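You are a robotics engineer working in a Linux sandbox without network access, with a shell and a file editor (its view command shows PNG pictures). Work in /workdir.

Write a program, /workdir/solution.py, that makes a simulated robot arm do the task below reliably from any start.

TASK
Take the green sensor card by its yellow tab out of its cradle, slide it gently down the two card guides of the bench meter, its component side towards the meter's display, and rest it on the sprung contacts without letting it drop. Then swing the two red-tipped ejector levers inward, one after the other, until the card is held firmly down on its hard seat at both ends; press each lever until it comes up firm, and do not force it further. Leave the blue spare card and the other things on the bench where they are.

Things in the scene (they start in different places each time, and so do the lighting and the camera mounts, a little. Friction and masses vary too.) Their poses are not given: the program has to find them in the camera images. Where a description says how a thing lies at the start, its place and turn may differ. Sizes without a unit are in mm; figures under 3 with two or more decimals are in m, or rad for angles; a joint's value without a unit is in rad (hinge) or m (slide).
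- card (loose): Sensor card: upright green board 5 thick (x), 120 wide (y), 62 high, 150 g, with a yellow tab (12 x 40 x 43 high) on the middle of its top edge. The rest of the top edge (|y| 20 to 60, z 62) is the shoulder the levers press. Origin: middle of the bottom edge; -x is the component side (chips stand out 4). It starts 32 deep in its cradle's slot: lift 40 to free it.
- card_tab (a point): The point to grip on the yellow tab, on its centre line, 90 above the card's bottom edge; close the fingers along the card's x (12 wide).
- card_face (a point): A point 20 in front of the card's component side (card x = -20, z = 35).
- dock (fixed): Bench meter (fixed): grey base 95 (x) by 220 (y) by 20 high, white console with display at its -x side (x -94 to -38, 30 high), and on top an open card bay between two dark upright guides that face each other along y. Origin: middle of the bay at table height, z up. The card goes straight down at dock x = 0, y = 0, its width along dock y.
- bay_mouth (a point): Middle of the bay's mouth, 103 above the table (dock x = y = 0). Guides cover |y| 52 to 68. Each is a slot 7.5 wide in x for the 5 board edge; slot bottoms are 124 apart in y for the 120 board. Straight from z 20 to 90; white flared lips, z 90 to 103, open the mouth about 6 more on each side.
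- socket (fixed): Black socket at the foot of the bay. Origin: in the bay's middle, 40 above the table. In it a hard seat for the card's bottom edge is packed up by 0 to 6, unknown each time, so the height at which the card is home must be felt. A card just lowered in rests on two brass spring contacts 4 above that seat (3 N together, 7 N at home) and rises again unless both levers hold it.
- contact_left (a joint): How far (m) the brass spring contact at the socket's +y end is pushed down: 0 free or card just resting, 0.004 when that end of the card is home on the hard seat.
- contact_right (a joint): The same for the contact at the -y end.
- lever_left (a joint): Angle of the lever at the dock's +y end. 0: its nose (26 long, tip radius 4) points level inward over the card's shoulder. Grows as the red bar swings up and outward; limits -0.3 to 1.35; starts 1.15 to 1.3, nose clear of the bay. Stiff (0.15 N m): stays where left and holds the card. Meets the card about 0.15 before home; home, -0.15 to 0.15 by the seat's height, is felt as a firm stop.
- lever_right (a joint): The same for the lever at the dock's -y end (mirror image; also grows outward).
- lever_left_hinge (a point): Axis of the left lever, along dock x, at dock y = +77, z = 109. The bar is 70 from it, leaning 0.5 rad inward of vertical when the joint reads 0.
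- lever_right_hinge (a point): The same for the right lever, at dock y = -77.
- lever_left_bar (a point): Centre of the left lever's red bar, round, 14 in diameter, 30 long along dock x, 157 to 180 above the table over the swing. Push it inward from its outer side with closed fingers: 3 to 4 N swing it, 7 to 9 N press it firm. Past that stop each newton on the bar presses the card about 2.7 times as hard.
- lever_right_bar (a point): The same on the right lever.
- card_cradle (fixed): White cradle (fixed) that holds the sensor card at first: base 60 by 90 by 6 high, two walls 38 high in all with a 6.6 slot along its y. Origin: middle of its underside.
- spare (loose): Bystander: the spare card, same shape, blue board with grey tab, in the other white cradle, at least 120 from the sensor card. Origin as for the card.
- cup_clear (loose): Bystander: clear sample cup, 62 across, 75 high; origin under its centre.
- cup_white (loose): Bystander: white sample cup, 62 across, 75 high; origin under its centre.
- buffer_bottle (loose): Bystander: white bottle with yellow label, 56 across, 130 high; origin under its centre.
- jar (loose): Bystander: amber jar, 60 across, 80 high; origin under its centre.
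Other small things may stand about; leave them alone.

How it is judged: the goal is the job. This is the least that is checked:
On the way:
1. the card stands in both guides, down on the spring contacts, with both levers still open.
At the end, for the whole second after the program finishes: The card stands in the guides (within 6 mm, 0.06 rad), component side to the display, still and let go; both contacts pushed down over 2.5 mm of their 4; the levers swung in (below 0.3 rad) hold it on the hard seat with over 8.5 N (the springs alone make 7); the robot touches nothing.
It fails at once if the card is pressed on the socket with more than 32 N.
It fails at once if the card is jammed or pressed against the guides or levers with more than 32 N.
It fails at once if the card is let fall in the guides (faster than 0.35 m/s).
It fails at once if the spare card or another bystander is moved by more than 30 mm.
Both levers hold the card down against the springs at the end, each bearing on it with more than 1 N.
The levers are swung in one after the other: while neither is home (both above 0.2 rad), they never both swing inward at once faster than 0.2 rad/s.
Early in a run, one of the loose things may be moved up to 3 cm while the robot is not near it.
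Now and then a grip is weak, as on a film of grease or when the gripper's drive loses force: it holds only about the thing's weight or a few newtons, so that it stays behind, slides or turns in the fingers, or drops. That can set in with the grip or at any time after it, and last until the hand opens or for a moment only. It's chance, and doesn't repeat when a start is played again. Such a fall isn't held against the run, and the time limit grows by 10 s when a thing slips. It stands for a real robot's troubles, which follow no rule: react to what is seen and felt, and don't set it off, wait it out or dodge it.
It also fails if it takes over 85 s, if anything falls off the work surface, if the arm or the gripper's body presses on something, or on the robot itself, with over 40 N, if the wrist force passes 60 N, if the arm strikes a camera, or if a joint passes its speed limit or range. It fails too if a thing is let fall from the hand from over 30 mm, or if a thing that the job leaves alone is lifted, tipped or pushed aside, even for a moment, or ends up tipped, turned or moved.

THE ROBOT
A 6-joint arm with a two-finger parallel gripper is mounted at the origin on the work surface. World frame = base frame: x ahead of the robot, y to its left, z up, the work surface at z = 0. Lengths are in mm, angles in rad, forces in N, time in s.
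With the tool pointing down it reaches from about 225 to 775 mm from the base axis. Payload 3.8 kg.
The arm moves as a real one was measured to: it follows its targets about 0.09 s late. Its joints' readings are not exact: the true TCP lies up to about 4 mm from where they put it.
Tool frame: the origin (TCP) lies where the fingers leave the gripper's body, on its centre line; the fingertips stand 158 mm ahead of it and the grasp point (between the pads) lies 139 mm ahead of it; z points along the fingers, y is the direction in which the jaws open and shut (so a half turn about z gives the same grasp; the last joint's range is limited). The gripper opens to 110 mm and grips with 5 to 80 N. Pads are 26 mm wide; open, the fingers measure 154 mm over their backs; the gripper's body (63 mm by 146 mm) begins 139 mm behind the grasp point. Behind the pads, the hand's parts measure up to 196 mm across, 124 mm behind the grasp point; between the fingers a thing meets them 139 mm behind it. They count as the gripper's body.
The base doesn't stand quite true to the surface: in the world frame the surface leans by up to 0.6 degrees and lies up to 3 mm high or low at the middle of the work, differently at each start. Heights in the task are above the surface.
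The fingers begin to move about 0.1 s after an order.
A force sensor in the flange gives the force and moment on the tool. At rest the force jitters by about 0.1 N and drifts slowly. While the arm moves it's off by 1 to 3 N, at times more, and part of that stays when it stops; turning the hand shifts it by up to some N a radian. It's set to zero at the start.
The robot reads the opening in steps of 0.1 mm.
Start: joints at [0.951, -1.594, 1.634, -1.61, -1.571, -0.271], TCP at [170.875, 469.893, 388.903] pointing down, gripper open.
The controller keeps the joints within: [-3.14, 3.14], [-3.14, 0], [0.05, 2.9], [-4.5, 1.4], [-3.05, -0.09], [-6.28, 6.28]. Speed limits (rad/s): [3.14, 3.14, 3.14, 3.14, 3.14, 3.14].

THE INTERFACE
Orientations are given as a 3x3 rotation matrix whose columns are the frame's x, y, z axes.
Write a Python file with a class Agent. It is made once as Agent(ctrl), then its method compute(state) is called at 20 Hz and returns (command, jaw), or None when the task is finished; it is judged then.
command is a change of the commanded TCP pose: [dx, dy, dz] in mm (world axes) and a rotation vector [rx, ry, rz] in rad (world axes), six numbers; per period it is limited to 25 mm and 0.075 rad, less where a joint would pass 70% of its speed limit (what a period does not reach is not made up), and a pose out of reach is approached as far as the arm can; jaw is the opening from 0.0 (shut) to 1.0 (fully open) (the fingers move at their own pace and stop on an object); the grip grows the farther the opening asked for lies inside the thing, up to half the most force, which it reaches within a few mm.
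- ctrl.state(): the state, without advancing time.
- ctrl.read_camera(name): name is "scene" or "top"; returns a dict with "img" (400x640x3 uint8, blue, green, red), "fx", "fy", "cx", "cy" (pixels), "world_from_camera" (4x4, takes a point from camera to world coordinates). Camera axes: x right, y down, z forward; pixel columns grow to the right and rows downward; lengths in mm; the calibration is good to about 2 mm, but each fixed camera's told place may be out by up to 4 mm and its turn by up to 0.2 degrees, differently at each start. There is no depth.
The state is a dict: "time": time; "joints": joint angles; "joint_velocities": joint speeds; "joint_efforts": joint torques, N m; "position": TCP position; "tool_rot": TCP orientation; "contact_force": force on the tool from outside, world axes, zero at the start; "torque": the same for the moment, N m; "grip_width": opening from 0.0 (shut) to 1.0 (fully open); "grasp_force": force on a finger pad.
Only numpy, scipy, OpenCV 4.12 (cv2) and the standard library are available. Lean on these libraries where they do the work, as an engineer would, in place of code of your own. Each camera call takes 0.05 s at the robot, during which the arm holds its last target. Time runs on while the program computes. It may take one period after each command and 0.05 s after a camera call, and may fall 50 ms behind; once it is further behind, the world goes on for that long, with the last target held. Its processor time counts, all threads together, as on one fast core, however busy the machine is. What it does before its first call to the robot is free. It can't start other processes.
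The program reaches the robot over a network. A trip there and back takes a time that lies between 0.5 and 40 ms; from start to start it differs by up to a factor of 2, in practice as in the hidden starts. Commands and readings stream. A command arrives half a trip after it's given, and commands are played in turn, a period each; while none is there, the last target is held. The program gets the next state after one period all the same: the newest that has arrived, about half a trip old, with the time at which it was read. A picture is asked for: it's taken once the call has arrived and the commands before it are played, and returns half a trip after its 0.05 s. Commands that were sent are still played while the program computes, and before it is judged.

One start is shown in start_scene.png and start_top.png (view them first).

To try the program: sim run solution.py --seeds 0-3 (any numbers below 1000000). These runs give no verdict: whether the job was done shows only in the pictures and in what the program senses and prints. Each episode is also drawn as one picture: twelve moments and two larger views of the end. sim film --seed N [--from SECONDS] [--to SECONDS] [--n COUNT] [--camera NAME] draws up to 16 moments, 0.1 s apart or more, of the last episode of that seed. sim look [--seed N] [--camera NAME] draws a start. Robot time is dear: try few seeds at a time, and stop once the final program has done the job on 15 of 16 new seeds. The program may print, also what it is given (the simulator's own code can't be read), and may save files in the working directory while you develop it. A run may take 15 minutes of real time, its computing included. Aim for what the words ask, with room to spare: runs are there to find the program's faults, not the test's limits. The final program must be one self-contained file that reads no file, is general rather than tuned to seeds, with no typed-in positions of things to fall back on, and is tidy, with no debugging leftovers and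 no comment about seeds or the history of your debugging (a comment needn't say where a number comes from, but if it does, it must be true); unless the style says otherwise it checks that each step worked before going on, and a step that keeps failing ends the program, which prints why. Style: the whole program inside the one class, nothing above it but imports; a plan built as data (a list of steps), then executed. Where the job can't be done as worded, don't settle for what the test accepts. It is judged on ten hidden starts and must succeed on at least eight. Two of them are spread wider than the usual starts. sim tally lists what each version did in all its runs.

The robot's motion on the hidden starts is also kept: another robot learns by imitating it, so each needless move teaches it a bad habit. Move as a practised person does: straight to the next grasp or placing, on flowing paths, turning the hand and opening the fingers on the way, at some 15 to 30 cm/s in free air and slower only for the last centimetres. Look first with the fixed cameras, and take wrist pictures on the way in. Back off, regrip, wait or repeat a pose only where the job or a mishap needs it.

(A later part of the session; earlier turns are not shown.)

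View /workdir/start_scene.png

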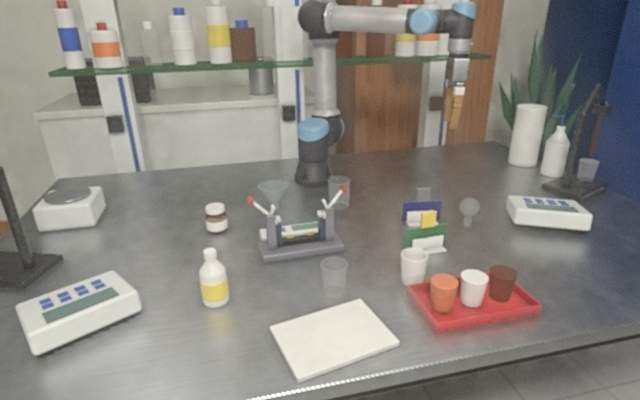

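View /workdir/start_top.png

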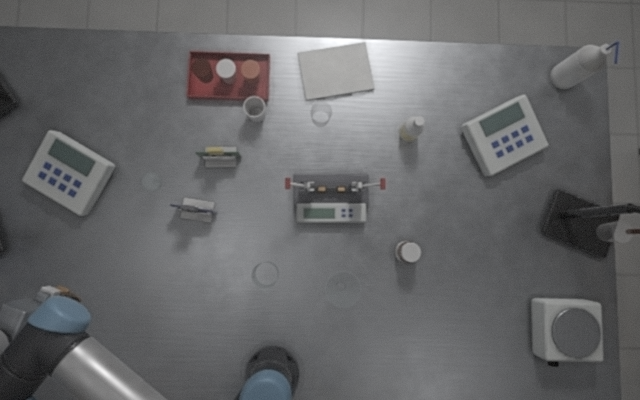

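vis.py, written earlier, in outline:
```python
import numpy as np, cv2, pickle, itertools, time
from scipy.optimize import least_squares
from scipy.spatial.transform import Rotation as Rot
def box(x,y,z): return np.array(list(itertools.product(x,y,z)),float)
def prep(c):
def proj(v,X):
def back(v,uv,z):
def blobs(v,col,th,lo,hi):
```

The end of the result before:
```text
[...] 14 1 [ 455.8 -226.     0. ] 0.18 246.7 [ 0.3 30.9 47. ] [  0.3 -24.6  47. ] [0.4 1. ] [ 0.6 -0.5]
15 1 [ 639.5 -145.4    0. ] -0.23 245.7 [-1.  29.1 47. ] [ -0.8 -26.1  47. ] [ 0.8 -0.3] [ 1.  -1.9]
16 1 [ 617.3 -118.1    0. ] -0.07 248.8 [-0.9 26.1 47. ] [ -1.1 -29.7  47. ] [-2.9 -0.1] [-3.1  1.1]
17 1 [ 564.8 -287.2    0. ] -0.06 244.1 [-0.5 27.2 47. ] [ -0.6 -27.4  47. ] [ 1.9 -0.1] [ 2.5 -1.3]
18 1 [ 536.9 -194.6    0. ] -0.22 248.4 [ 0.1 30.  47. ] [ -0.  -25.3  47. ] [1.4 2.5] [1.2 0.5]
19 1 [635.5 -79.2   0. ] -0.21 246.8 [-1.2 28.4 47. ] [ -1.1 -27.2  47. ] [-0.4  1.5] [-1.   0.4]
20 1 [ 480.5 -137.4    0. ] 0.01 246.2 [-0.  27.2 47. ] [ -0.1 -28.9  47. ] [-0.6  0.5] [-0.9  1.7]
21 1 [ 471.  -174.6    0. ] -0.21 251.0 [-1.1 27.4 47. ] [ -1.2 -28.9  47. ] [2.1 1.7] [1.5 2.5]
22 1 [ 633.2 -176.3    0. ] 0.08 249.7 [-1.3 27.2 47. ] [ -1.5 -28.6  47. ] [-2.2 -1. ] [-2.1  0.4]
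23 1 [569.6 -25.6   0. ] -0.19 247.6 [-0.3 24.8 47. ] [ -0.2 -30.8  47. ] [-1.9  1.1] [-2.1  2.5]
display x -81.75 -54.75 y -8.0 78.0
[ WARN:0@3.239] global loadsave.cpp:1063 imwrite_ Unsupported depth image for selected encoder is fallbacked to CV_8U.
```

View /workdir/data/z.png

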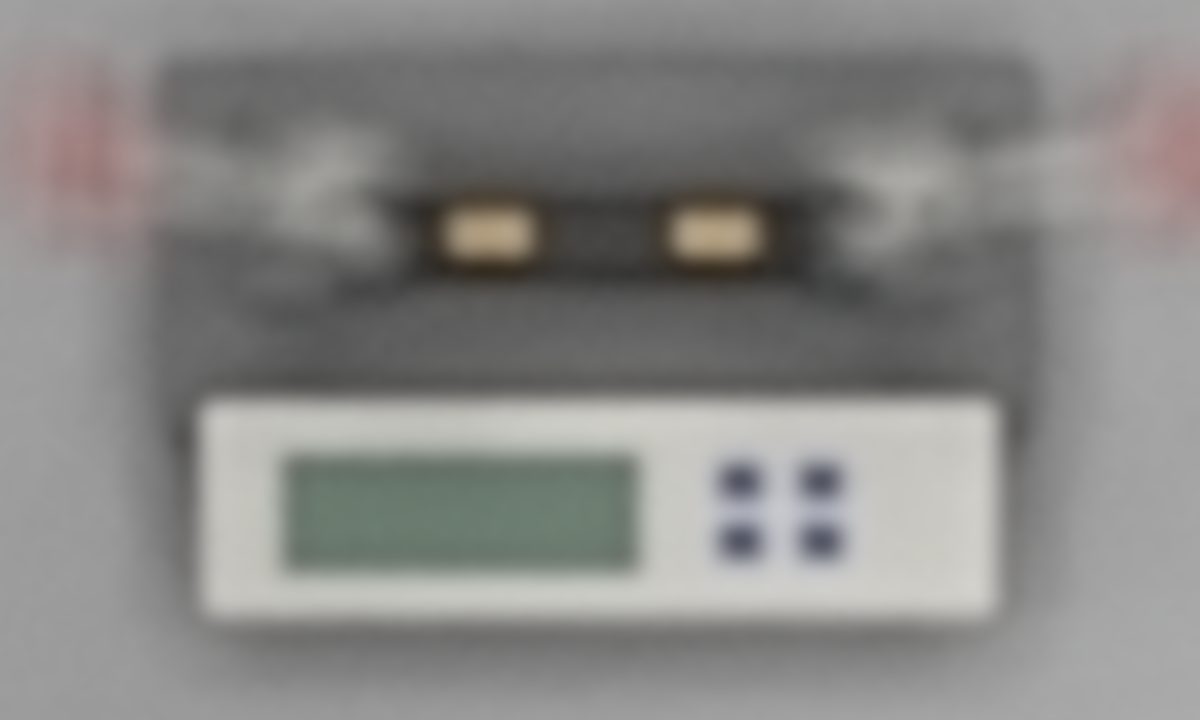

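```bash
cd /workdir; cat > dist.py <<'E'
from vis import *
np.set_printoptions(precision=2,suppress=True,linewidth=200)
for k in (0,3,7,12,14,15):
    d=pickle.load(open('data/g%02d.pkl'%k,'rb'))
    t=prep(d['top']); g=np.mean([d['top']['img']]+[m['top'] for m in d['more']],0)
    g=cv2.GaussianBlur(g.sum(2),(0,0),sigmaX=3,sigmaY=1); dy=np.gradient(g,axis=0)
    xe=back(prep(pickle.load(open('data/g00.pkl','rb'))['top']),(240,51),0)[0]
    P=[]
    for y in np.arange(-950,850,20):
        u,v=proj(t,[xe,y,0]); u=int(u); v=int(v)
        if not(3<u<560 and 9<v): continue
        c=dy[v-8:v+9,u]; i=np.argmax(c[1:-1])+1; P.append((u,v-8+i+.5*(c[i-1]-c[i+1])/(c[i-1]-2*c[i]+c[i+1])))
    P=np.array(P); f=least_squares(lambda p:np.polyval(p,(P[:,0]-311)/300)-P[:,1],[0,0,50],loss='cauchy',f_scale=.3)
    print(k,f.x,np.median(abs(f.fun)),'k1~',f.x[0]/((f.x[2]-197)*(300/430)**2))
E
python3 dist.py
```

```text
0 [-1.5  -1.71 49.62] 0.895727611283899 k1~ 0.02094935096240779
3 [-1.58  7.44 47.83] 0.3920511463680505 k1~ 0.021712300765016585
7 [ 5.42  7.42 45.54] 0.15207554565071035 k1~ -0.07357245011906716
12 [-1.34  3.2  47.42] 0.390872376377537 k1~ 0.018341475014200442
14 [ 2.31  4.79 36.65] 0.22003835453230636 k1~ -0.02960856505940361
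15 [ 2.5   0.88 44.11] 0.1851576762848275 k1~ -0.03355421197766437
```

```bash
cd /workdir; cat > dist.py <<'E'
from vis import *
rows=[]
for k in (0,3,7,12,14,15):
    d=pickle.load(open('data/g%02d.pkl'%k,'rb'))
    t=prep(d['top']); g=np.mean([d['top']['img']]+[m['top'] for m in d['more']],0).astype(np.float32)
    xe=back(prep(pickle.load(open('data/g00.pkl','rb'))['top']),(240,51),0)[0]
    gx,gy=np.mgrid[xe+50:xe-30:-.4,900:-1000:-1.5]
    uv=proj(t,np.dstack([gx,gy,gx*0])).astype(np.float32)
    r=cv2.remap(g,uv[...,0],uv[...,1],cv2.INTER_CUBIC); r=r/(cv2.blur(r.mean(0,keepdims=True),(31,1))+1)
    rows.append(np.clip((r-1)*300+128,0,255).astype(np.uint8))
cv2.imwrite('data/z.png',np.vstack(rows))
E
python3 dist.py
```

View /workdir/data/z.png

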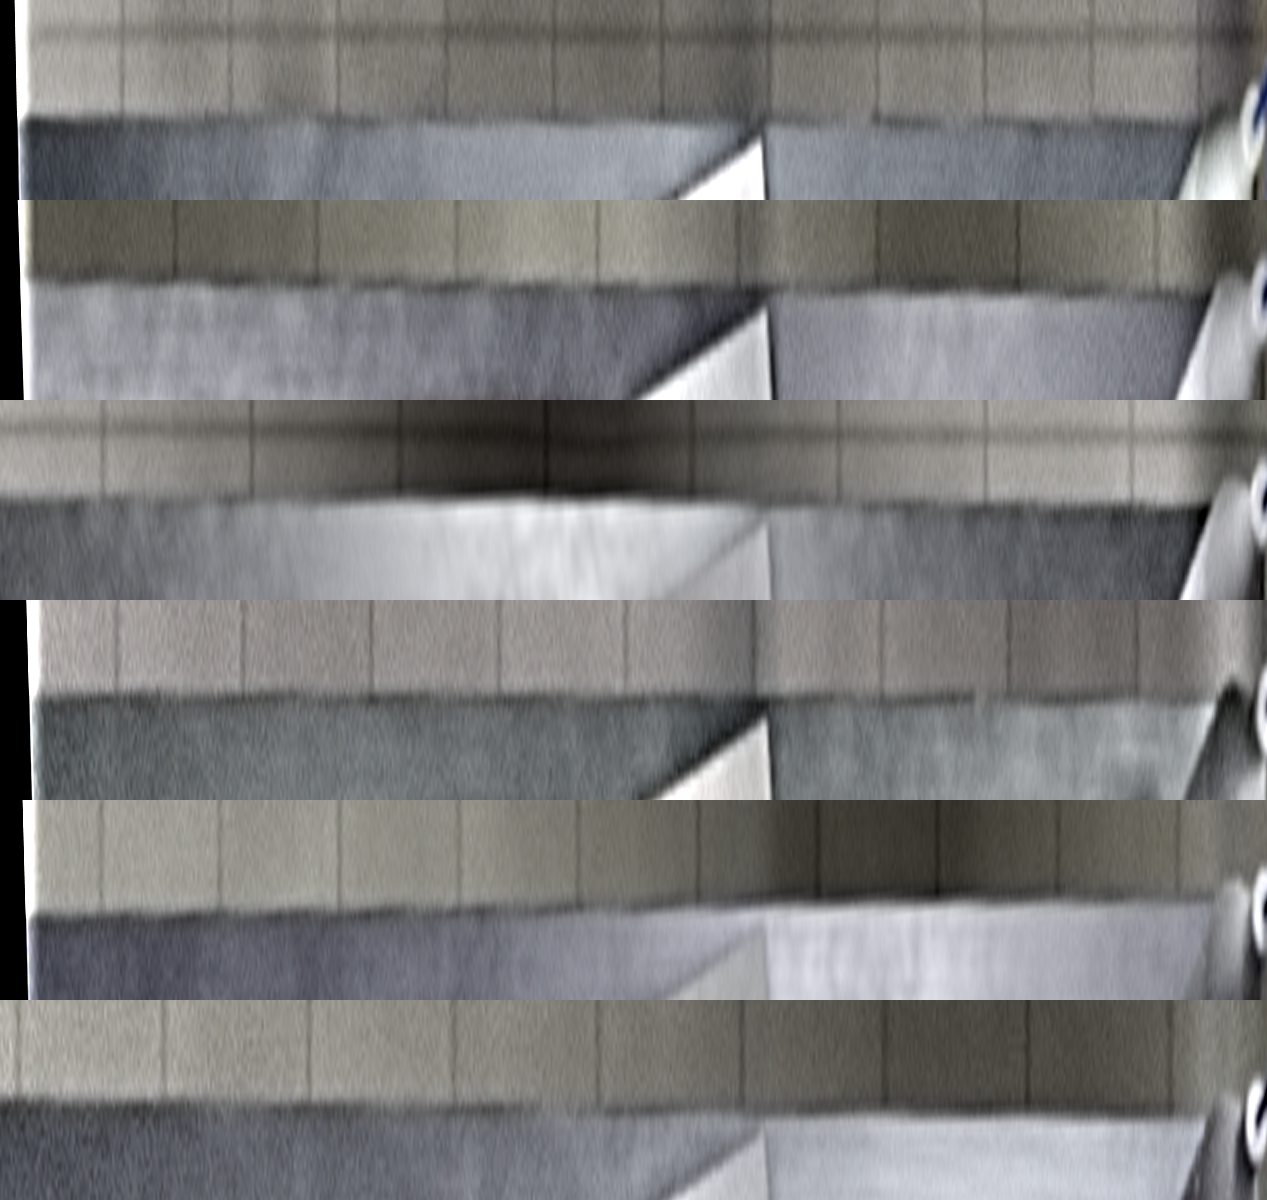

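```bash
cd /workdir; cat > percep.py <<'E'
import itertools

import cv2
import numpy as np
from scipy.optimize import least_squares
from scipy.spatial.transform import Rotation


class Agent:
    HINGE_Y, HINGE_Z, LEVER, LEAN = 77.0, 109.0, 70.0, 0.5
    def __init__(self, ctrl):
        self.ctrl = ctrl
        self.camera_shift = {"scene": np.zeros(3), "top": np.zeros(3)}
        self.TAB = [self.box((-6, 6), (-20, 20), (62, 105))]
        self.BOARD = [self.box((-2.5, 2.5), (-60, 60), (0, 62))]
        self.BOARD_IN_CRADLE = [self.box((-2.5, 2.5), y, z) for y, z in
                                (((-60, 60), (32, 62)), ((-60, -45), (0, 32)), ((45, 60), (0, 32)))]
        self.DISPLAY = [self.box((-83, -53), (-10, 80), (30, 31))]
        self.CONTACTS = [self.box((-6, 6), (y - 11, y + 11), (41, 47)) for y in (-28, 28)]
        self.BAR = np.array([(x, 7 * np.sin(a), 7 * np.cos(a)) for x in (-15, 15) for a in np.arange(8) * np.pi / 4])

    @staticmethod
    def box(xs, ys, zs):
        return np.array(list(itertools.product(xs, ys, zs)), float)

    @staticmethod
    def turn(x=0.0, y=0.0, z=0.0):
        return cv2.Rodrigues(np.array([x, y, z], float))[0]

    def pose(self, origin, rot):
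        T = np.eye(4)
        T[:3, :3], T[:3, 3] = rot, origin
        return T

    @staticmethod
    def at(T, points):
        return np.asarray(points, float) @ T[:3, :3].T + T[:3, 3]

    def bar_centre(self, side, angle):
        lean = angle - self.LEAN
        return np.array([0, side * (self.HINGE_Y + self.LEVER * np.sin(lean)), self.HINGE_Z + self.LEVER * np.cos(lean)])

    def look(self, name):
        shot = self.ctrl.read_camera(name)
        img = shot["img"].astype(np.float32)
        bench = img[100:330:4, 120:520:4].reshape(-1, 3) + 1
        img /= np.median(bench / bench.mean(1, keepdims=True), axis=0)
        K = np.array([[shot["fx"], 0, shot["cx"]], [0, shot["fy"], shot["cy"]], [0, 0, 1]])
        T = np.array(shot["world_from_camera"], float)
        T[:3, 3] -= self.camera_shift[name]
        return {"name": name, "img": img, "P": K @ np.linalg.inv(T)[:3], "eye": T[:3, 3]}

    @staticmethod
    def project(view, points):
        h = points @ view["P"][:, :3].T + view["P"][:, 3]
        return h[..., :2] / h[..., 2:]

    @staticmethod
    def unproject(view, pixel, z):
        ray = np.linalg.solve(view["P"][:, :3], [*pixel, 1])
        return view["eye"] + ray * (z - view["eye"][2]) / ray[2]

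    @staticmethod
    def tint(view, colour):
        if colour not in view:
            b, g, r = cv2.split(cv2.log(cv2.GaussianBlur(view["img"], (0, 0), 0.7) + 12))
            view["red"] = r - np.maximum(g, b) - np.abs(g - b)
            view["yellow"] = np.minimum(r, g) - b - np.abs(r - g) / 2
            view["green"] = 1.6 * (g - (np.maximum(r, b) + r) / 2)
        return view[colour]

    def blobs(self, view, colour, z, smallest, largest):
        _, _, stats, centres = cv2.connectedComponentsWithStats((self.tint(view, colour) > 0.17).astype(np.uint8))
        return [self.unproject(view, c, z) for c, area in zip(centres[1:], stats[1:, 4]) if smallest <= area <= largest]

    def tint_at(self, view, colour, points):
        uv = self.project(view, points).astype(np.float32).reshape(1, -1, 2)
        return cv2.remap(self.tint(view, colour), uv, None, cv2.INTER_LINEAR).reshape(points.shape[:-1])

    def coverage(self, view, solids, window):
        u0, v0, w, h = window
        u, v = np.arange(u0, u0 + w, dtype=np.float32), np.arange(v0, v0 + h, dtype=np.float32)
        cover = np.zeros((h, w), np.float32)
        for solid in solids:
            hull = cv2.convexHull(self.project(view, solid).astype(np.float32))[:, 0]
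            edge = np.roll(hull, -1, axis=0) - hull
            edge /= np.linalg.norm(edge, axis=1, keepdims=True) + 1e-9
            outside = (edge[:, 1:] * (u - hull[:, :1]))[:, None, :] - (edge[:, :1] * (v - hull[:, 1:]))[:, :, None]
            cover += np.clip(0.5 - outside.max(0), 0, 1)
        return np.minimum(cover, 1)

    def fit(self, model, guess, spread, rounds=12):
        guess, spread = np.array(guess, float), np.array(spread, float)
        patches = []
        for view, layers in model(guess):
            uv = self.project(view, np.vstack([solid for layer in layers for solid in layer]))
            low = np.clip(uv.min(0) - 7, 0, (630, 390)).astype(int)
            high = np.clip(uv.max(0) + 8, low + 9, (640, 400)).astype(int)
            b, g, r = cv2.split(view["img"][low[1]:high[1], low[0]:high[0]])
            chroma = np.stack([(r - g).ravel(), ((r + g) / 2 - b).ravel() * 0.7], 1)
            chroma -= np.median(chroma, axis=0)
            chroma /= np.percentile(np.linalg.norm(chroma, axis=1), 98) + 1
            patches.append(((*low, *(high - low)), chroma))

        def residuals(q):
            out = [q]
            for (view, layers), (window, chroma) in zip(model(guess + q * spread), patches):
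                free, columns = 1.0, [np.ones(len(chroma), np.float32)]
                for layer in layers:
                    cover = self.coverage(view, layer, window) * free
                    free = free - cover
                    columns.append(cv2.GaussianBlur(cover, (0, 0), self.BLUR).ravel())
                A = np.stack(columns, 1)
                colours = np.linalg.solve(A.T @ A + 1e-3 * np.eye(len(columns)), A.T @ chroma)
                error = A @ colours - chroma
                error /= (1 + (error ** 2).sum(1, keepdims=True) / 0.25 ** 2) ** 0.4
                out.append(error.ravel() / 0.15)
                if self.dbg is not None: self.dbg.append((window,chroma,A@colours))
            return np.concatenate(out)

        steps = np.eye(len(guess)) * 0.02
        def jacobian(q):
            base = residuals(q)
            return np.stack([(residuals(q + step) - base) / 0.02 for step in steps], 1)
        self.dbg=None
        r = least_squares(residuals, np.zeros(len(guess)), jacobian, method="lm", max_nfev=rounds, ftol=1e-3, xtol=1e-3)
        self.dbg=[]; residuals(r.x); self.last=r
        return guess + r.x * spread
    BLUR=1.2

    def find_dock(self, top, scene):
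        best, guess = 0.1, None
        for left, right in itertools.permutations(self.blobs(top, "red", 161, 8, 150), 2):
            across = left - right
            if 225 < np.linalg.norm(across) < 270:
                origin, yaw = (left + right) / 2 * (1, 1, 0), np.arctan2(-across[0], across[1])
                T = self.pose(origin, self.turn(z=yaw))
                score = self.tint_at(top, "green", self.at(T, [(-68, y, 30) for y in (5, 35, 65)])).min()
                if score > best:
                    best, guess = score, [*origin, yaw]
        if guess is None:
            return None
        def model(p):
            T = self.pose(p[:3], self.turn(p[6], p[7]) @ self.turn(z=p[3]))
            parts = [[self.BAR + self.bar_centre(1, p[4])], [self.BAR + self.bar_centre(-1, p[5])],
                     [c + (0, 0, p[8]) for c in self.CONTACTS]]
            return ([(top, [[self.at(T, s) + p[9:] for s in part]]) for part in parts + [self.DISPLAY]]
                    + [(scene, [[self.at(T, s) - p[9:] for s in part]]) for part in parts[:2]])
        p = self.fit(model, guess + [1.225, 1.225, 0, 0, 0, 0, 0, 0], [20, 20, 2, .1, .05, .05, .004, .004, 2, 2.2, 2.2, 2.2])
        self.pd=p
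        for view, shift in ((top, p[9:]), (scene, -p[9:])):
            self.camera_shift[view["name"]] = shift
            view["P"][:, 3] += view["P"][:, :3] @ shift
            view["eye"] = view["eye"] - shift
        return self.pose(p[:3], self.turn(p[6], p[7]) @ self.turn(z=p[3]))

    def find_card(self, top, scene):
        face = np.array([(0, y, z) for y in np.linspace(-56, 56, 9) for z in (42, 56)])
        best, guess = 0.1, None
        for a, b in itertools.product(self.blobs(top, "yellow", 95, 10, 300), self.blobs(scene, "yellow", 85, 30, 500)):
            if np.hypot(*(a - b)[:2]) < 30:
                for yaw in np.arange(-np.pi / 2, np.pi / 2, 0.08):
                    T = self.pose([a[0], a[1], 6], self.turn(z=yaw))
                    score = sum(np.clip(self.tint_at(view, "green", self.at(T, face)), 0, 0.3).mean() for view in (top, scene))
                    if score > best:
                        best, guess = score, [*T[:3, 3], yaw]
        if guess is None:
            return None
        def model(p):
            T = self.pose(p[:3], self.turn(z=p[3]) @ self.turn(y=p[4]))
            return [(view, [[self.at(T, s) + shift for s in part] for part in (self.TAB, self.BOARD_IN_CRADLE)])
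                    for view, shift in ((top, p[5:]), (scene, -p[5:]))]
        p = self.fit(model, guess + [0, 0, 0, 0], [10, 10, 3, 0.2, .015, .6, .6, .6])
        self.pc=np.r_[p,best,p[:4]-guess]
        return self.pose(p[:3], self.turn(z=p[3]))
E
cat > off.py <<'E'
import os; os.environ['OPENBLAS_NUM_THREADS']='1'
import pickle,time,sys,numpy as np,cv2
cv2.setNumThreads(1)
from percep import Agent
np.set_printoptions(precision=3,suppress=True,linewidth=220)
class C:
    def __init__(s,k,i): s.d=pickle.load(open('data/g%02d.pkl'%k,'rb')); s.i=i
    def read_camera(s,n):
        c=dict(s.d[n])
        if s.i: c['img']=s.d['more'][s.i-1][n]
        return c
def vis(dbg):
    out=[]
    for (u,v,w,h),c,m in dbg:
        f=lambda a:np.clip(128+120*np.dstack([-a[:,1].reshape(h,w),(a[:,1]*.5-a[:,0]).reshape(h,w),(a[:,1]*.5+a[:,0]).reshape(h,w)]),0,255).astype(np.uint8)
        im=np.hstack([f(c),f(c-m)]); out.append(cv2.copyMakeBorder(im,0,max(0,60-h),0,2,0)[:60])
    return np.hstack(out)
rows=[];SD=[]
for k in range(24):
    R=[]
    for i in (1,2,0):
        a=Agent(C(k,i)); t0=time.process_time(); t=a.look('top'); s=a.look('scene'); a.find_dock(t,s); d=a.dbg; n1=a.last.nfev; t1=time.process_time(); a.find_card(t,s); t2=time.process_time()
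        R.append(np.r_[a.pd[:6],a.pc[:4]])
    SD.append(np.std(R,0))
    print(k,'%.2f %.2f'%(t1-t0,t2-t1),n1,a.last.nfev,a.pd); print('      ',a.pc)
    im=np.hstack([vis(a.dbg),vis(d)]); rows.append(cv2.copyMakeBorder(im,0,1,0,max(0,700-im.shape[1]),0)[:,:700])
print(np.mean(SD,0),np.max(SD,0))
cv2.imwrite('data/z.png',cv2.resize(np.vstack([rows[i] for i in (0,2,5,6,10,11,14,19,20,22,23)]),None,fx=2.7,fy=2.7,interpolation=0))
E
python3 off.py
```

View /workdir/data/z.png

```text
0 0.24 0.10 9 8 [ 610.971 -179.953    2.214    0.227    1.214    1.169    0.002   -0.001   -0.619   -8.262    4.604    0.284]
       [551.603 198.481   7.974  -0.11    0.033   1.019   1.323   0.346   0.316  -3.36   -1.189   1.974   0.021]
Traceback (most recent call last):
  File "/workdir/off.py", line 23, in <module>
    R.append(np.r_[a.pd[:6],a.pc[:4]])
                            ^^^^
AttributeError: 'Agent' object has no attribute 'pc'. Did you mean: 'pd'?
```

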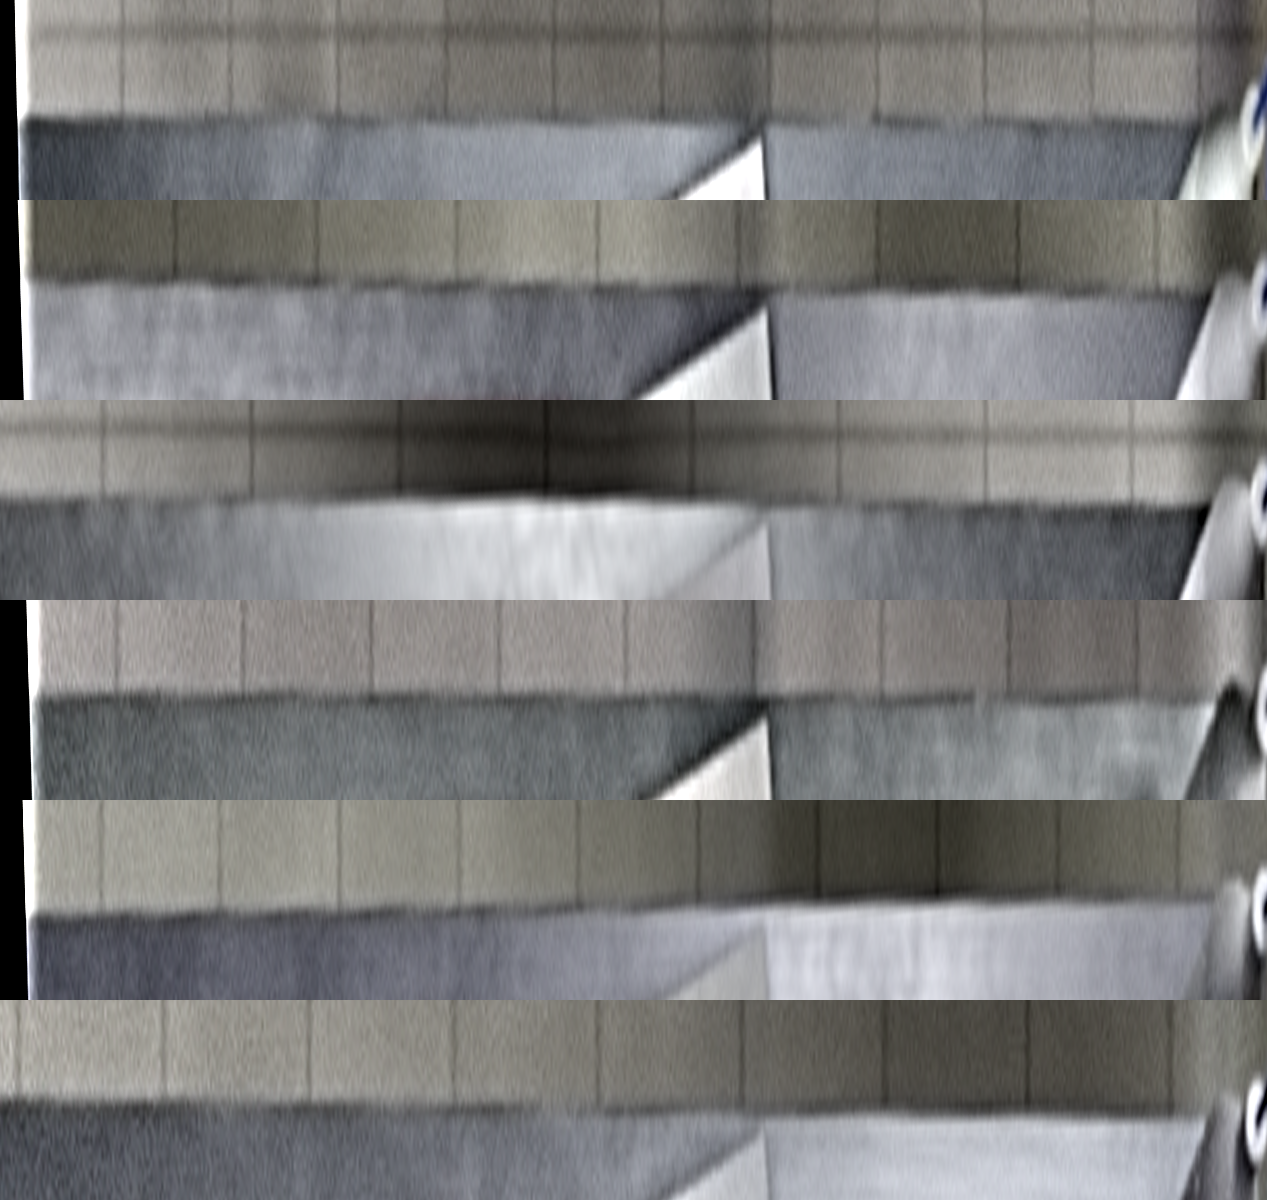

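```bash
cd /workdir; python3 - <<'E'
s=open('percep.py').read()
a=s.index("        def model(p):\n            T = self.pose(p[:3], self.turn(p[6]"); b=s.index("        self.pd=p")
s=s[:a]+'''        def marks(p):
            T = self.pose(p[:3], self.turn(p[6], p[7]) @ self.turn(z=p[3]))
            bars = [self.bar_centre(1, p[4]), self.bar_centre(-1, p[5])]
            flat = [(0, 28, p[8]), (0, -28, p[8]), (-68, 35, 30.5)]
            return np.vstack([self.project(top, self.at(T, bars + flat) + p[9:]),
                              self.project(scene, self.at(T, bars) - p[9:])])

        guess = np.array(guess + [1.225, 1.225, 0, 0, 43, 0, 0, 0])
        spread = np.array([20, 20, 2, .1, .05, .05, .004, .004, 3, 2.2, 2.2, 2.2])
        kinds = [(top, "red", 7)] * 2 + [(top, "yellow", 7)] * 2 + [(top, "green", 21)] + [(scene, "red", 6)] * 2
        seen = np.array([self.centroid(view, colour, uv, reach) for (view, colour, reach), uv in zip(kinds, marks(guess))])
        noise = np.array([.2, .2, .25, .25, .15, .35, .35])[:, None]
        r = least_squares(lambda q: np.r_[q, ((marks(guess + q * spread) - seen) / noise).ravel()], np.zeros(12), loss="soft_l1", f_scale=2)
        p = guess + r.x * spread
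        self.last=r; self.res=marks(p)-seen
'''+s[b:]
s=s.replace("    def coverage(self",'''    def centroid(self, view, colour, pixel, reach):
        for _ in range(3):
            b, g, r = cv2.split(cv2.getRectSubPix(view["img"], (2 * reach + 1,) * 2, tuple(map(float, pixel))))
            amount = {"red": r - (g + b) / 2, "yellow": (r + g) / 2 - b, "green": g - (r + b) / 2}[colour]
            amount = cv2.GaussianBlur(amount - np.median(amount), (0, 0), 0.8)
            m = cv2.moments(np.maximum(amount - 0.35 * amount.max(), 0))
            pixel = pixel + np.array([m["m10"], m["m01"]]) / (m["m00"] + 1e-9) - reach
        return pixel

    def coverage(self''')
s=s.replace("error.ravel() / 0.15","error.ravel() / 0.3")
open('percep.py','w').write(s)
s=open('off.py').read()
s=s.replace("d=a.dbg; ","").replace("np.hstack([vis(a.dbg),vis(d)])","vis(a.dbg)").replace("700","230").replace("SD.append(np.std(R,0))","SD.append(np.std(R,0)); RES.append(a.res)").replace("SD=[]","SD=[];RES=[]")
s=s[:s.index("cv2.imwrite")]+"print(np.mean(RES,0).T,np.std(RES,0).T)\ncv2.imwrite('data/z.png',cv2.resize(np.hstack([np.vstack(rows[i:i+8]) for i in (0,8,16)]),None,fx=2.8,fy=2.8,interpolation=0))\n"
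open('off.py','w').write(s)
E
python3 off.py
```

View /workdir/data/z.png

```text
0 0.02 0.06 9 7 [ 604.868 -179.719   -1.343    0.227    1.223    1.188   -0.001    0.004   43.104   -1.82     3.75     0.896]
       [548.175 201.337   3.359  -0.097   0.016   0.109   0.231   0.132   0.253  -0.248   0.964  -2.641  -0.046]
1 0.03 0.10 9 7 [ 552.075 -167.729    7.336   -0.242    1.284    1.295    0.001    0.001   42.477    2.688    0.636   -2.349]
       [636.678 161.16   15.417  -0.302   0.005   0.593   0.397  -0.262   0.191  -2.996  -1.264   9.417  -0.011]
2 0.03 0.08 9 6 [458.135 -82.332  -0.586   0.037   1.208   1.273   0.002  -0.001  43.731  -1.389  -0.671   1.994]
       [618.827 123.252   6.754   0.075   0.007   0.349   0.174   0.007   0.342   3.046  -0.754   0.754   0.046]
3 0.03 0.09 16 7 [ 525.162 -164.55     0.683   -0.205    1.2      1.266    0.001   -0.001   43.382    1.339   -0.522    0.703]
       [627.976 212.559  11.195  -0.198  -0.005   0.411   0.58    0.002   0.302  -0.636  -3.706   5.195   0.013]
4 0.03 0.07 14 5 [ 449.773 -208.898    0.166   -0.108    1.181    1.279    0.002    0.002   42.126    0.255    1.233   -1.037]
       [518.597 249.372   9.237  -0.093   0.011   0.156   0.261  -0.1     0.318  -1.194  -0.06    3.237  -0.042]
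5 0.03 0.07 10 6 [584.014 -65.282   3.823  -0.213   1.219   1.292   0.002   0.002  41.666   1.304  -0.898  -2.1  ]
       [463.586 295.732  10.354   0.085   0.01    0.289   0.344  -0.025   0.296  -0.937  -2.09    4.354  -0.024]
6 0.03 0.07 7 5 [481.605 -82.722   0.896  -0.057   1.194   1.26    0.001   0.004  42.102   0.737  -0.553  -1.226]
       [593.35  124.216   6.842   0.209   0.002   0.103   0.22   -0.064   0.218   0.904  -1.19    0.842   0.02 ]
7 0.03 0.08 7 6 [ 552.017 -217.245    1.05    -0.131    1.22     1.286    0.001    0.      42.821    0.577   -1.681   -1.634]
       [422.863 304.754  10.094  -0.224  -0.027  -0.043  -0.075  -0.197   0.323   4.39   -0.107   4.094  -0.013]
8 0.02 0.07 6 5 [ 576.635 -173.916   -0.538    0.139    1.198    1.209   -0.001    0.002   41.969   -0.968   -1.181    1.638]
       [606.246 177.943   4.6    -0.083   0.006   0.019   0.489   0.143   0.236   1.442  -0.115  -1.4    -0.032]
9 0.03 0.11 10 8 [ 637.384 -124.377    2.084    0.137    1.252    1.215   -0.001    0.003   43.804    1.415    0.781   -0.209]
       [635.538 170.099   7.883  -0.604   0.026   0.331   0.402   0.033   0.294  -6.064  -1.912   1.883   0.006]
10 0.03 0.08 7 6 [ 399.307 -263.508   -0.83    -0.237    1.189    1.26     0.      -0.003   43.044   -0.495    0.544   -0.168]
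       [583.553 202.162   4.056   0.062  -0.008   0.071   0.839   0.255   0.27    2.346  -0.018  -1.944  -0.048]
11 0.03 0.07 7 5 [ 647.462 -182.945    1.009   -0.175    1.189    1.236    0.002    0.004   41.183    0.396   -2.161    0.165]
       [571.194 307.914   9.218   0.204  -0.001   0.454   0.488  -0.026   0.173  -0.364  -0.625   3.218   0.015]
12 0.03 0.07 9 5 [454.645  -5.383  -1.052  -0.165   1.241   1.276   0.     -0.004  42.714  -0.651   0.428   1.727]
       [483.167 323.497   3.568  -0.001   0.002  -0.034   0.549   0.301   0.214   1.963  -0.581  -2.432  -0.03 ]
Traceback (most recent call last):
  File "/workdir/off.py", line 23, in <module>
    R.append(np.r_[a.pd[:6],a.pc[:4]])
                            ^^^^
AttributeError: 'Agent' object has no attribute 'pc'. Did you mean: 'pd'?
```

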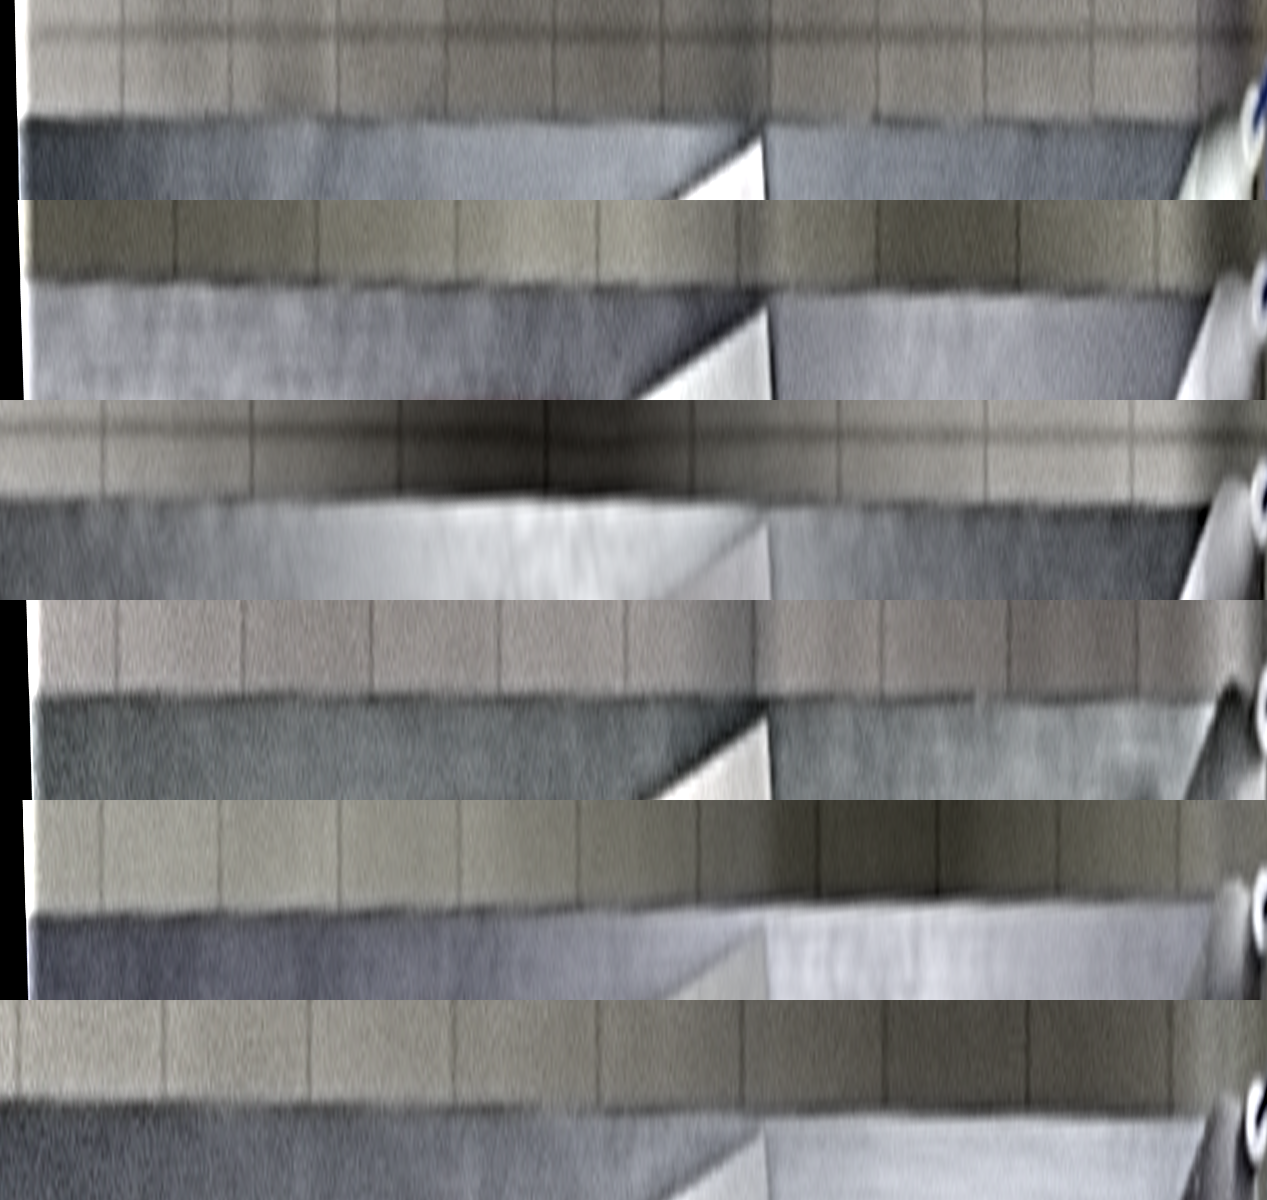

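```bash
cd /workdir; python3 - <<'E'
s=open('percep.py').read()
a=s.index("    def blobs("); b=s.index("    def tint_at")
s=s[:a]+'''    def blobs(self, view, colour, z, smallest, largest):
        found = []
        for level in (0.3, 0.17, 0.08):
            _, _, stats, centres = cv2.connectedComponentsWithStats((self.tint(view, colour) > level).astype(np.uint8))
            for centre in centres[(stats[:, 4] >= smallest) & (stats[:, 4] <= largest)]:
                point = self.unproject(view, centre, z)
                if 200 < np.hypot(*point[:2]) < 850 and all(np.linalg.norm(point - other) > 10 for other in found):
                    found.append(point)
        return found

'''+s[b:]
s=s.replace(', loss="soft_l1", f_scale=2','').replace("[20, 20, 2, .1, .05, .05, .004, .004, 3, 2.2, 2.2, 2.2]","[20, 20, 2, .1, .05, .05, .004, .004, 2, 2.2, 2.2, 2.2]")
open('percep.py','w').write(s)
E
python3 off.py
```

View /workdir/data/z.png

```text
0 0.02 0.05 5 5 [ 604.775 -179.684   -1.373    0.227    1.223    1.189   -0.002    0.004   43.074   -1.727    3.716    0.945]
       [548.181 201.366   3.322  -0.117   0.014   0.098   0.207   0.154   0.252  -0.141   0.971  -2.678   0.014]
1 0.02 0.09 10 7 [ 551.221 -167.606    5.675   -0.242    1.288    1.3      0.001    0.002   42.821    3.857    0.426   -3.182]
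       [636.024 161.874  13.728  -0.301   0.006   0.541   0.383  -0.178   0.204  -2.683  -0.954   7.728  -0.01 ]
2 0.03 0.07 13 5 [458.042 -81.53   -0.019   0.034   1.194   1.282   0.003  -0.001  43.345  -1.424  -0.589   2.668]
       [618.441 123.215   7.337   0.073   0.009   0.287   0.017  -0.017   0.348   2.772  -0.587   1.337   0.044]
3 0.02 0.08 11 7 [ 525.188 -164.557    0.708   -0.205    1.2      1.266    0.001   -0.001   43.21     1.318   -0.518    0.722]
       [627.99  212.54   11.228  -0.198  -0.005   0.407   0.578  -0.005   0.301  -0.639  -3.716   5.228   0.013]
4 0.03 0.07 7 5 [ 449.756 -208.878    0.164   -0.108    1.181    1.279    0.002    0.002   42.535    0.261    1.232   -1.044]
       [518.597 249.375   9.224  -0.093   0.011   0.152   0.264  -0.105   0.318  -1.188  -0.06    3.224  -0.042]
5 0.02 0.08 7 6 [583.737 -65.205   3.379  -0.213   1.22    1.292   0.002   0.002  42.238   1.644  -0.953  -2.294]
       [463.409 295.948   9.986   0.085   0.01    0.223   0.352   0.005   0.296  -0.793  -1.994   3.986  -0.024]
6 0.02 0.06 7 5 [481.571 -82.727   0.87   -0.057   1.194   1.26    0.001   0.004  42.605   0.756  -0.56   -1.267]
       [593.298 124.212   6.805   0.209   0.003   0.092   0.226  -0.06    0.218   0.864  -1.209   0.805   0.019]
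7 0.03 0.11 8 9 [ 552.105 -218.026    0.275   -0.129    1.233    1.278   -0.      -0.      41.902    0.865   -1.906   -2.407]
       [422.456 305.198   9.087  -0.225  -0.026   0.008   0.125  -0.144   0.318   4.218  -0.161   3.087  -0.014]
8 0.02 0.06 5 5 [ 576.629 -173.917   -0.579    0.139    1.198    1.21    -0.001    0.002   42.397   -0.974   -1.178    1.598]
       [606.281 177.936   4.584  -0.083   0.005   0.008   0.499   0.147   0.236   1.464  -0.129  -1.416  -0.032]
9 0.02 0.11 5 7 [ 637.374 -124.386    2.032    0.137    1.253    1.215   -0.001    0.003   43.519    1.46     0.772   -0.235]
       [635.495 170.139   7.811  -0.604   0.026   0.335   0.401   0.032   0.294  -6.067  -1.885   1.811   0.007]
10 0.02 0.06 5 6 [ 399.306 -263.509   -0.827   -0.237    1.189    1.259    0.      -0.003   43.025   -0.502    0.544   -0.171]
       [583.609 202.143   4.068   0.061  -0.008   0.068   0.833   0.252   0.275   1.855  -0.264  -1.932  -0.048]
11 0.02 0.06 5 6 [ 647.434 -182.939    1.005   -0.176    1.189    1.236    0.002    0.004   41.856    0.383   -2.153    0.155]
       [571.314 307.837   9.474   0.205  -0.001   0.34    0.536   0.04    0.172  -0.114  -1.547   3.474   0.016]
12 0.02 0.05 13 5 [454.689  -5.342  -1.085  -0.165   1.24    1.276   0.     -0.004  42.827  -0.708   0.45    1.704]
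       [483.22  323.458   3.612  -0.001   0.002  -0.035   0.553   0.308   0.214   1.956  -0.605  -2.388  -0.03 ]
13 0.02 0.07 7 8 [ 515.479 -113.156    1.018   -0.119    1.156    1.243    0.002    0.002   43.232    1.227    0.346   -0.33 ]
       [576.609 333.411   8.215   0.129  -0.007   0.412   0.888   0.255   0.26    1.418  -3.097   2.215   0.02 ]
14 0.02 0.05 5 5 [ 455.618 -223.972    0.23     0.182    1.182    1.277    0.002   -0.002   42.739    0.188    0.583   -0.329]
       [570.904 297.22    6.718  -0.29    0.01    0.069   0.402   0.027   0.225   1.922   0.917   0.718   0.001]
15 0.03 0.08 6 5 [ 640.904 -144.607   -1.121   -0.228    1.177    1.251    0.001    0.      43.505   -1.225    1.293    1.248]
       [543.071 254.518   8.945   0.025  -0.001   0.061   0.006  -0.126   0.314   2.181  -1.106   2.945  -0.004]
16 0.02 0.06 5 5 [ 616.857 -115.611    1.073   -0.074    1.266    1.215   -0.       0.001   42.896   -0.121   -3.671    0.19 ]
       [499.077 229.423   5.646   0.302  -0.015   0.123   1.001   0.242   0.267   2.942  -3.168  -0.354  -0.048]
17 0.02 0.06 12 4 [ 565.631 -289.506   -1.617   -0.062    1.196    1.21     0.001    0.      44.874   -0.939    2.557    0.04 ]
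       [472.646 210.118   6.942   0.203  -0.009   0.123   0.723   0.171   0.286   0.969   0.511   0.942   0.014]
18 0.02 0.06 5 7 [ 536.234 -193.553    1.667   -0.217    1.195    1.291    0.001   -0.003   43.154    1.89     1.279   -1.702]
       [502.357 222.189   8.782  -0.089  -0.002   0.148   0.436   0.032   0.305   0.777  -1.859   2.782  -0.038]
19 0.02 0.05 5 5 [634.984 -77.376  -0.082  -0.208   1.205   1.236   0.     -0.002  42.236   1.125  -1.269  -0.809]
       [391.215 282.054   4.507   0.752  -0.008  -0.103   0.247   0.082   0.151   1.508   1.404  -1.493   0.002]
20 0.02 0.05 5 5 [ 479.679 -138.202    0.684    0.013    1.248    1.179   -0.002    0.      42.806    0.775   -1.253   -0.675]
       [571.62   52.492   5.606  -0.497   0.002  -0.064   0.537   0.036   0.288   1.046  -0.312  -0.394   0.034]
21 0.02 0.07 9 5 [ 466.126 -179.275    2.688   -0.199    1.311    1.207   -0.002    0.006   40.951    3.003    1.467   -2.385]
       [539.794 209.583   6.824   0.066   0.016   0.377   0.791   0.153   0.308   0.258  -0.911   0.824   0.037]
22 0.02 0.06 5 6 [ 633.951 -176.108   -0.015    0.077    1.29     1.214   -0.002    0.003   41.779   -0.819   -2.485   -0.374]
       [486.824 251.313   6.915   0.16    0.004   0.291   0.827   0.207   0.289   2.736   2.293   0.915  -0.029]
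23 0.02 0.07 5 5 [568.505 -25.105   1.889  -0.198   1.273   1.19   -0.001  -0.001  42.889   0.993  -2.814  -1.738]
       [426.12  118.31    6.617  -0.363  -0.034   0.114   0.731   0.157   0.256   3.42   -3.154   0.617   0.008]
[0.04  0.075 0.065 0.    0.001 0.001 0.086 0.054 0.094 0.002] [0.118 0.158 0.137 0.001 0.003 0.002 0.382 0.248 0.209 0.005]
[[ 0.037  0.01  -0.013  0.067 -0.049  0.002 -0.005]
 [ 0.068 -0.016  0.026  0.003 -0.039  0.107 -0.062]] [[0.081 0.093 0.34  0.24  0.278 0.077 0.082]
 [0.201 0.122 0.114 0.108 0.1   0.224 0.16 ]]
```

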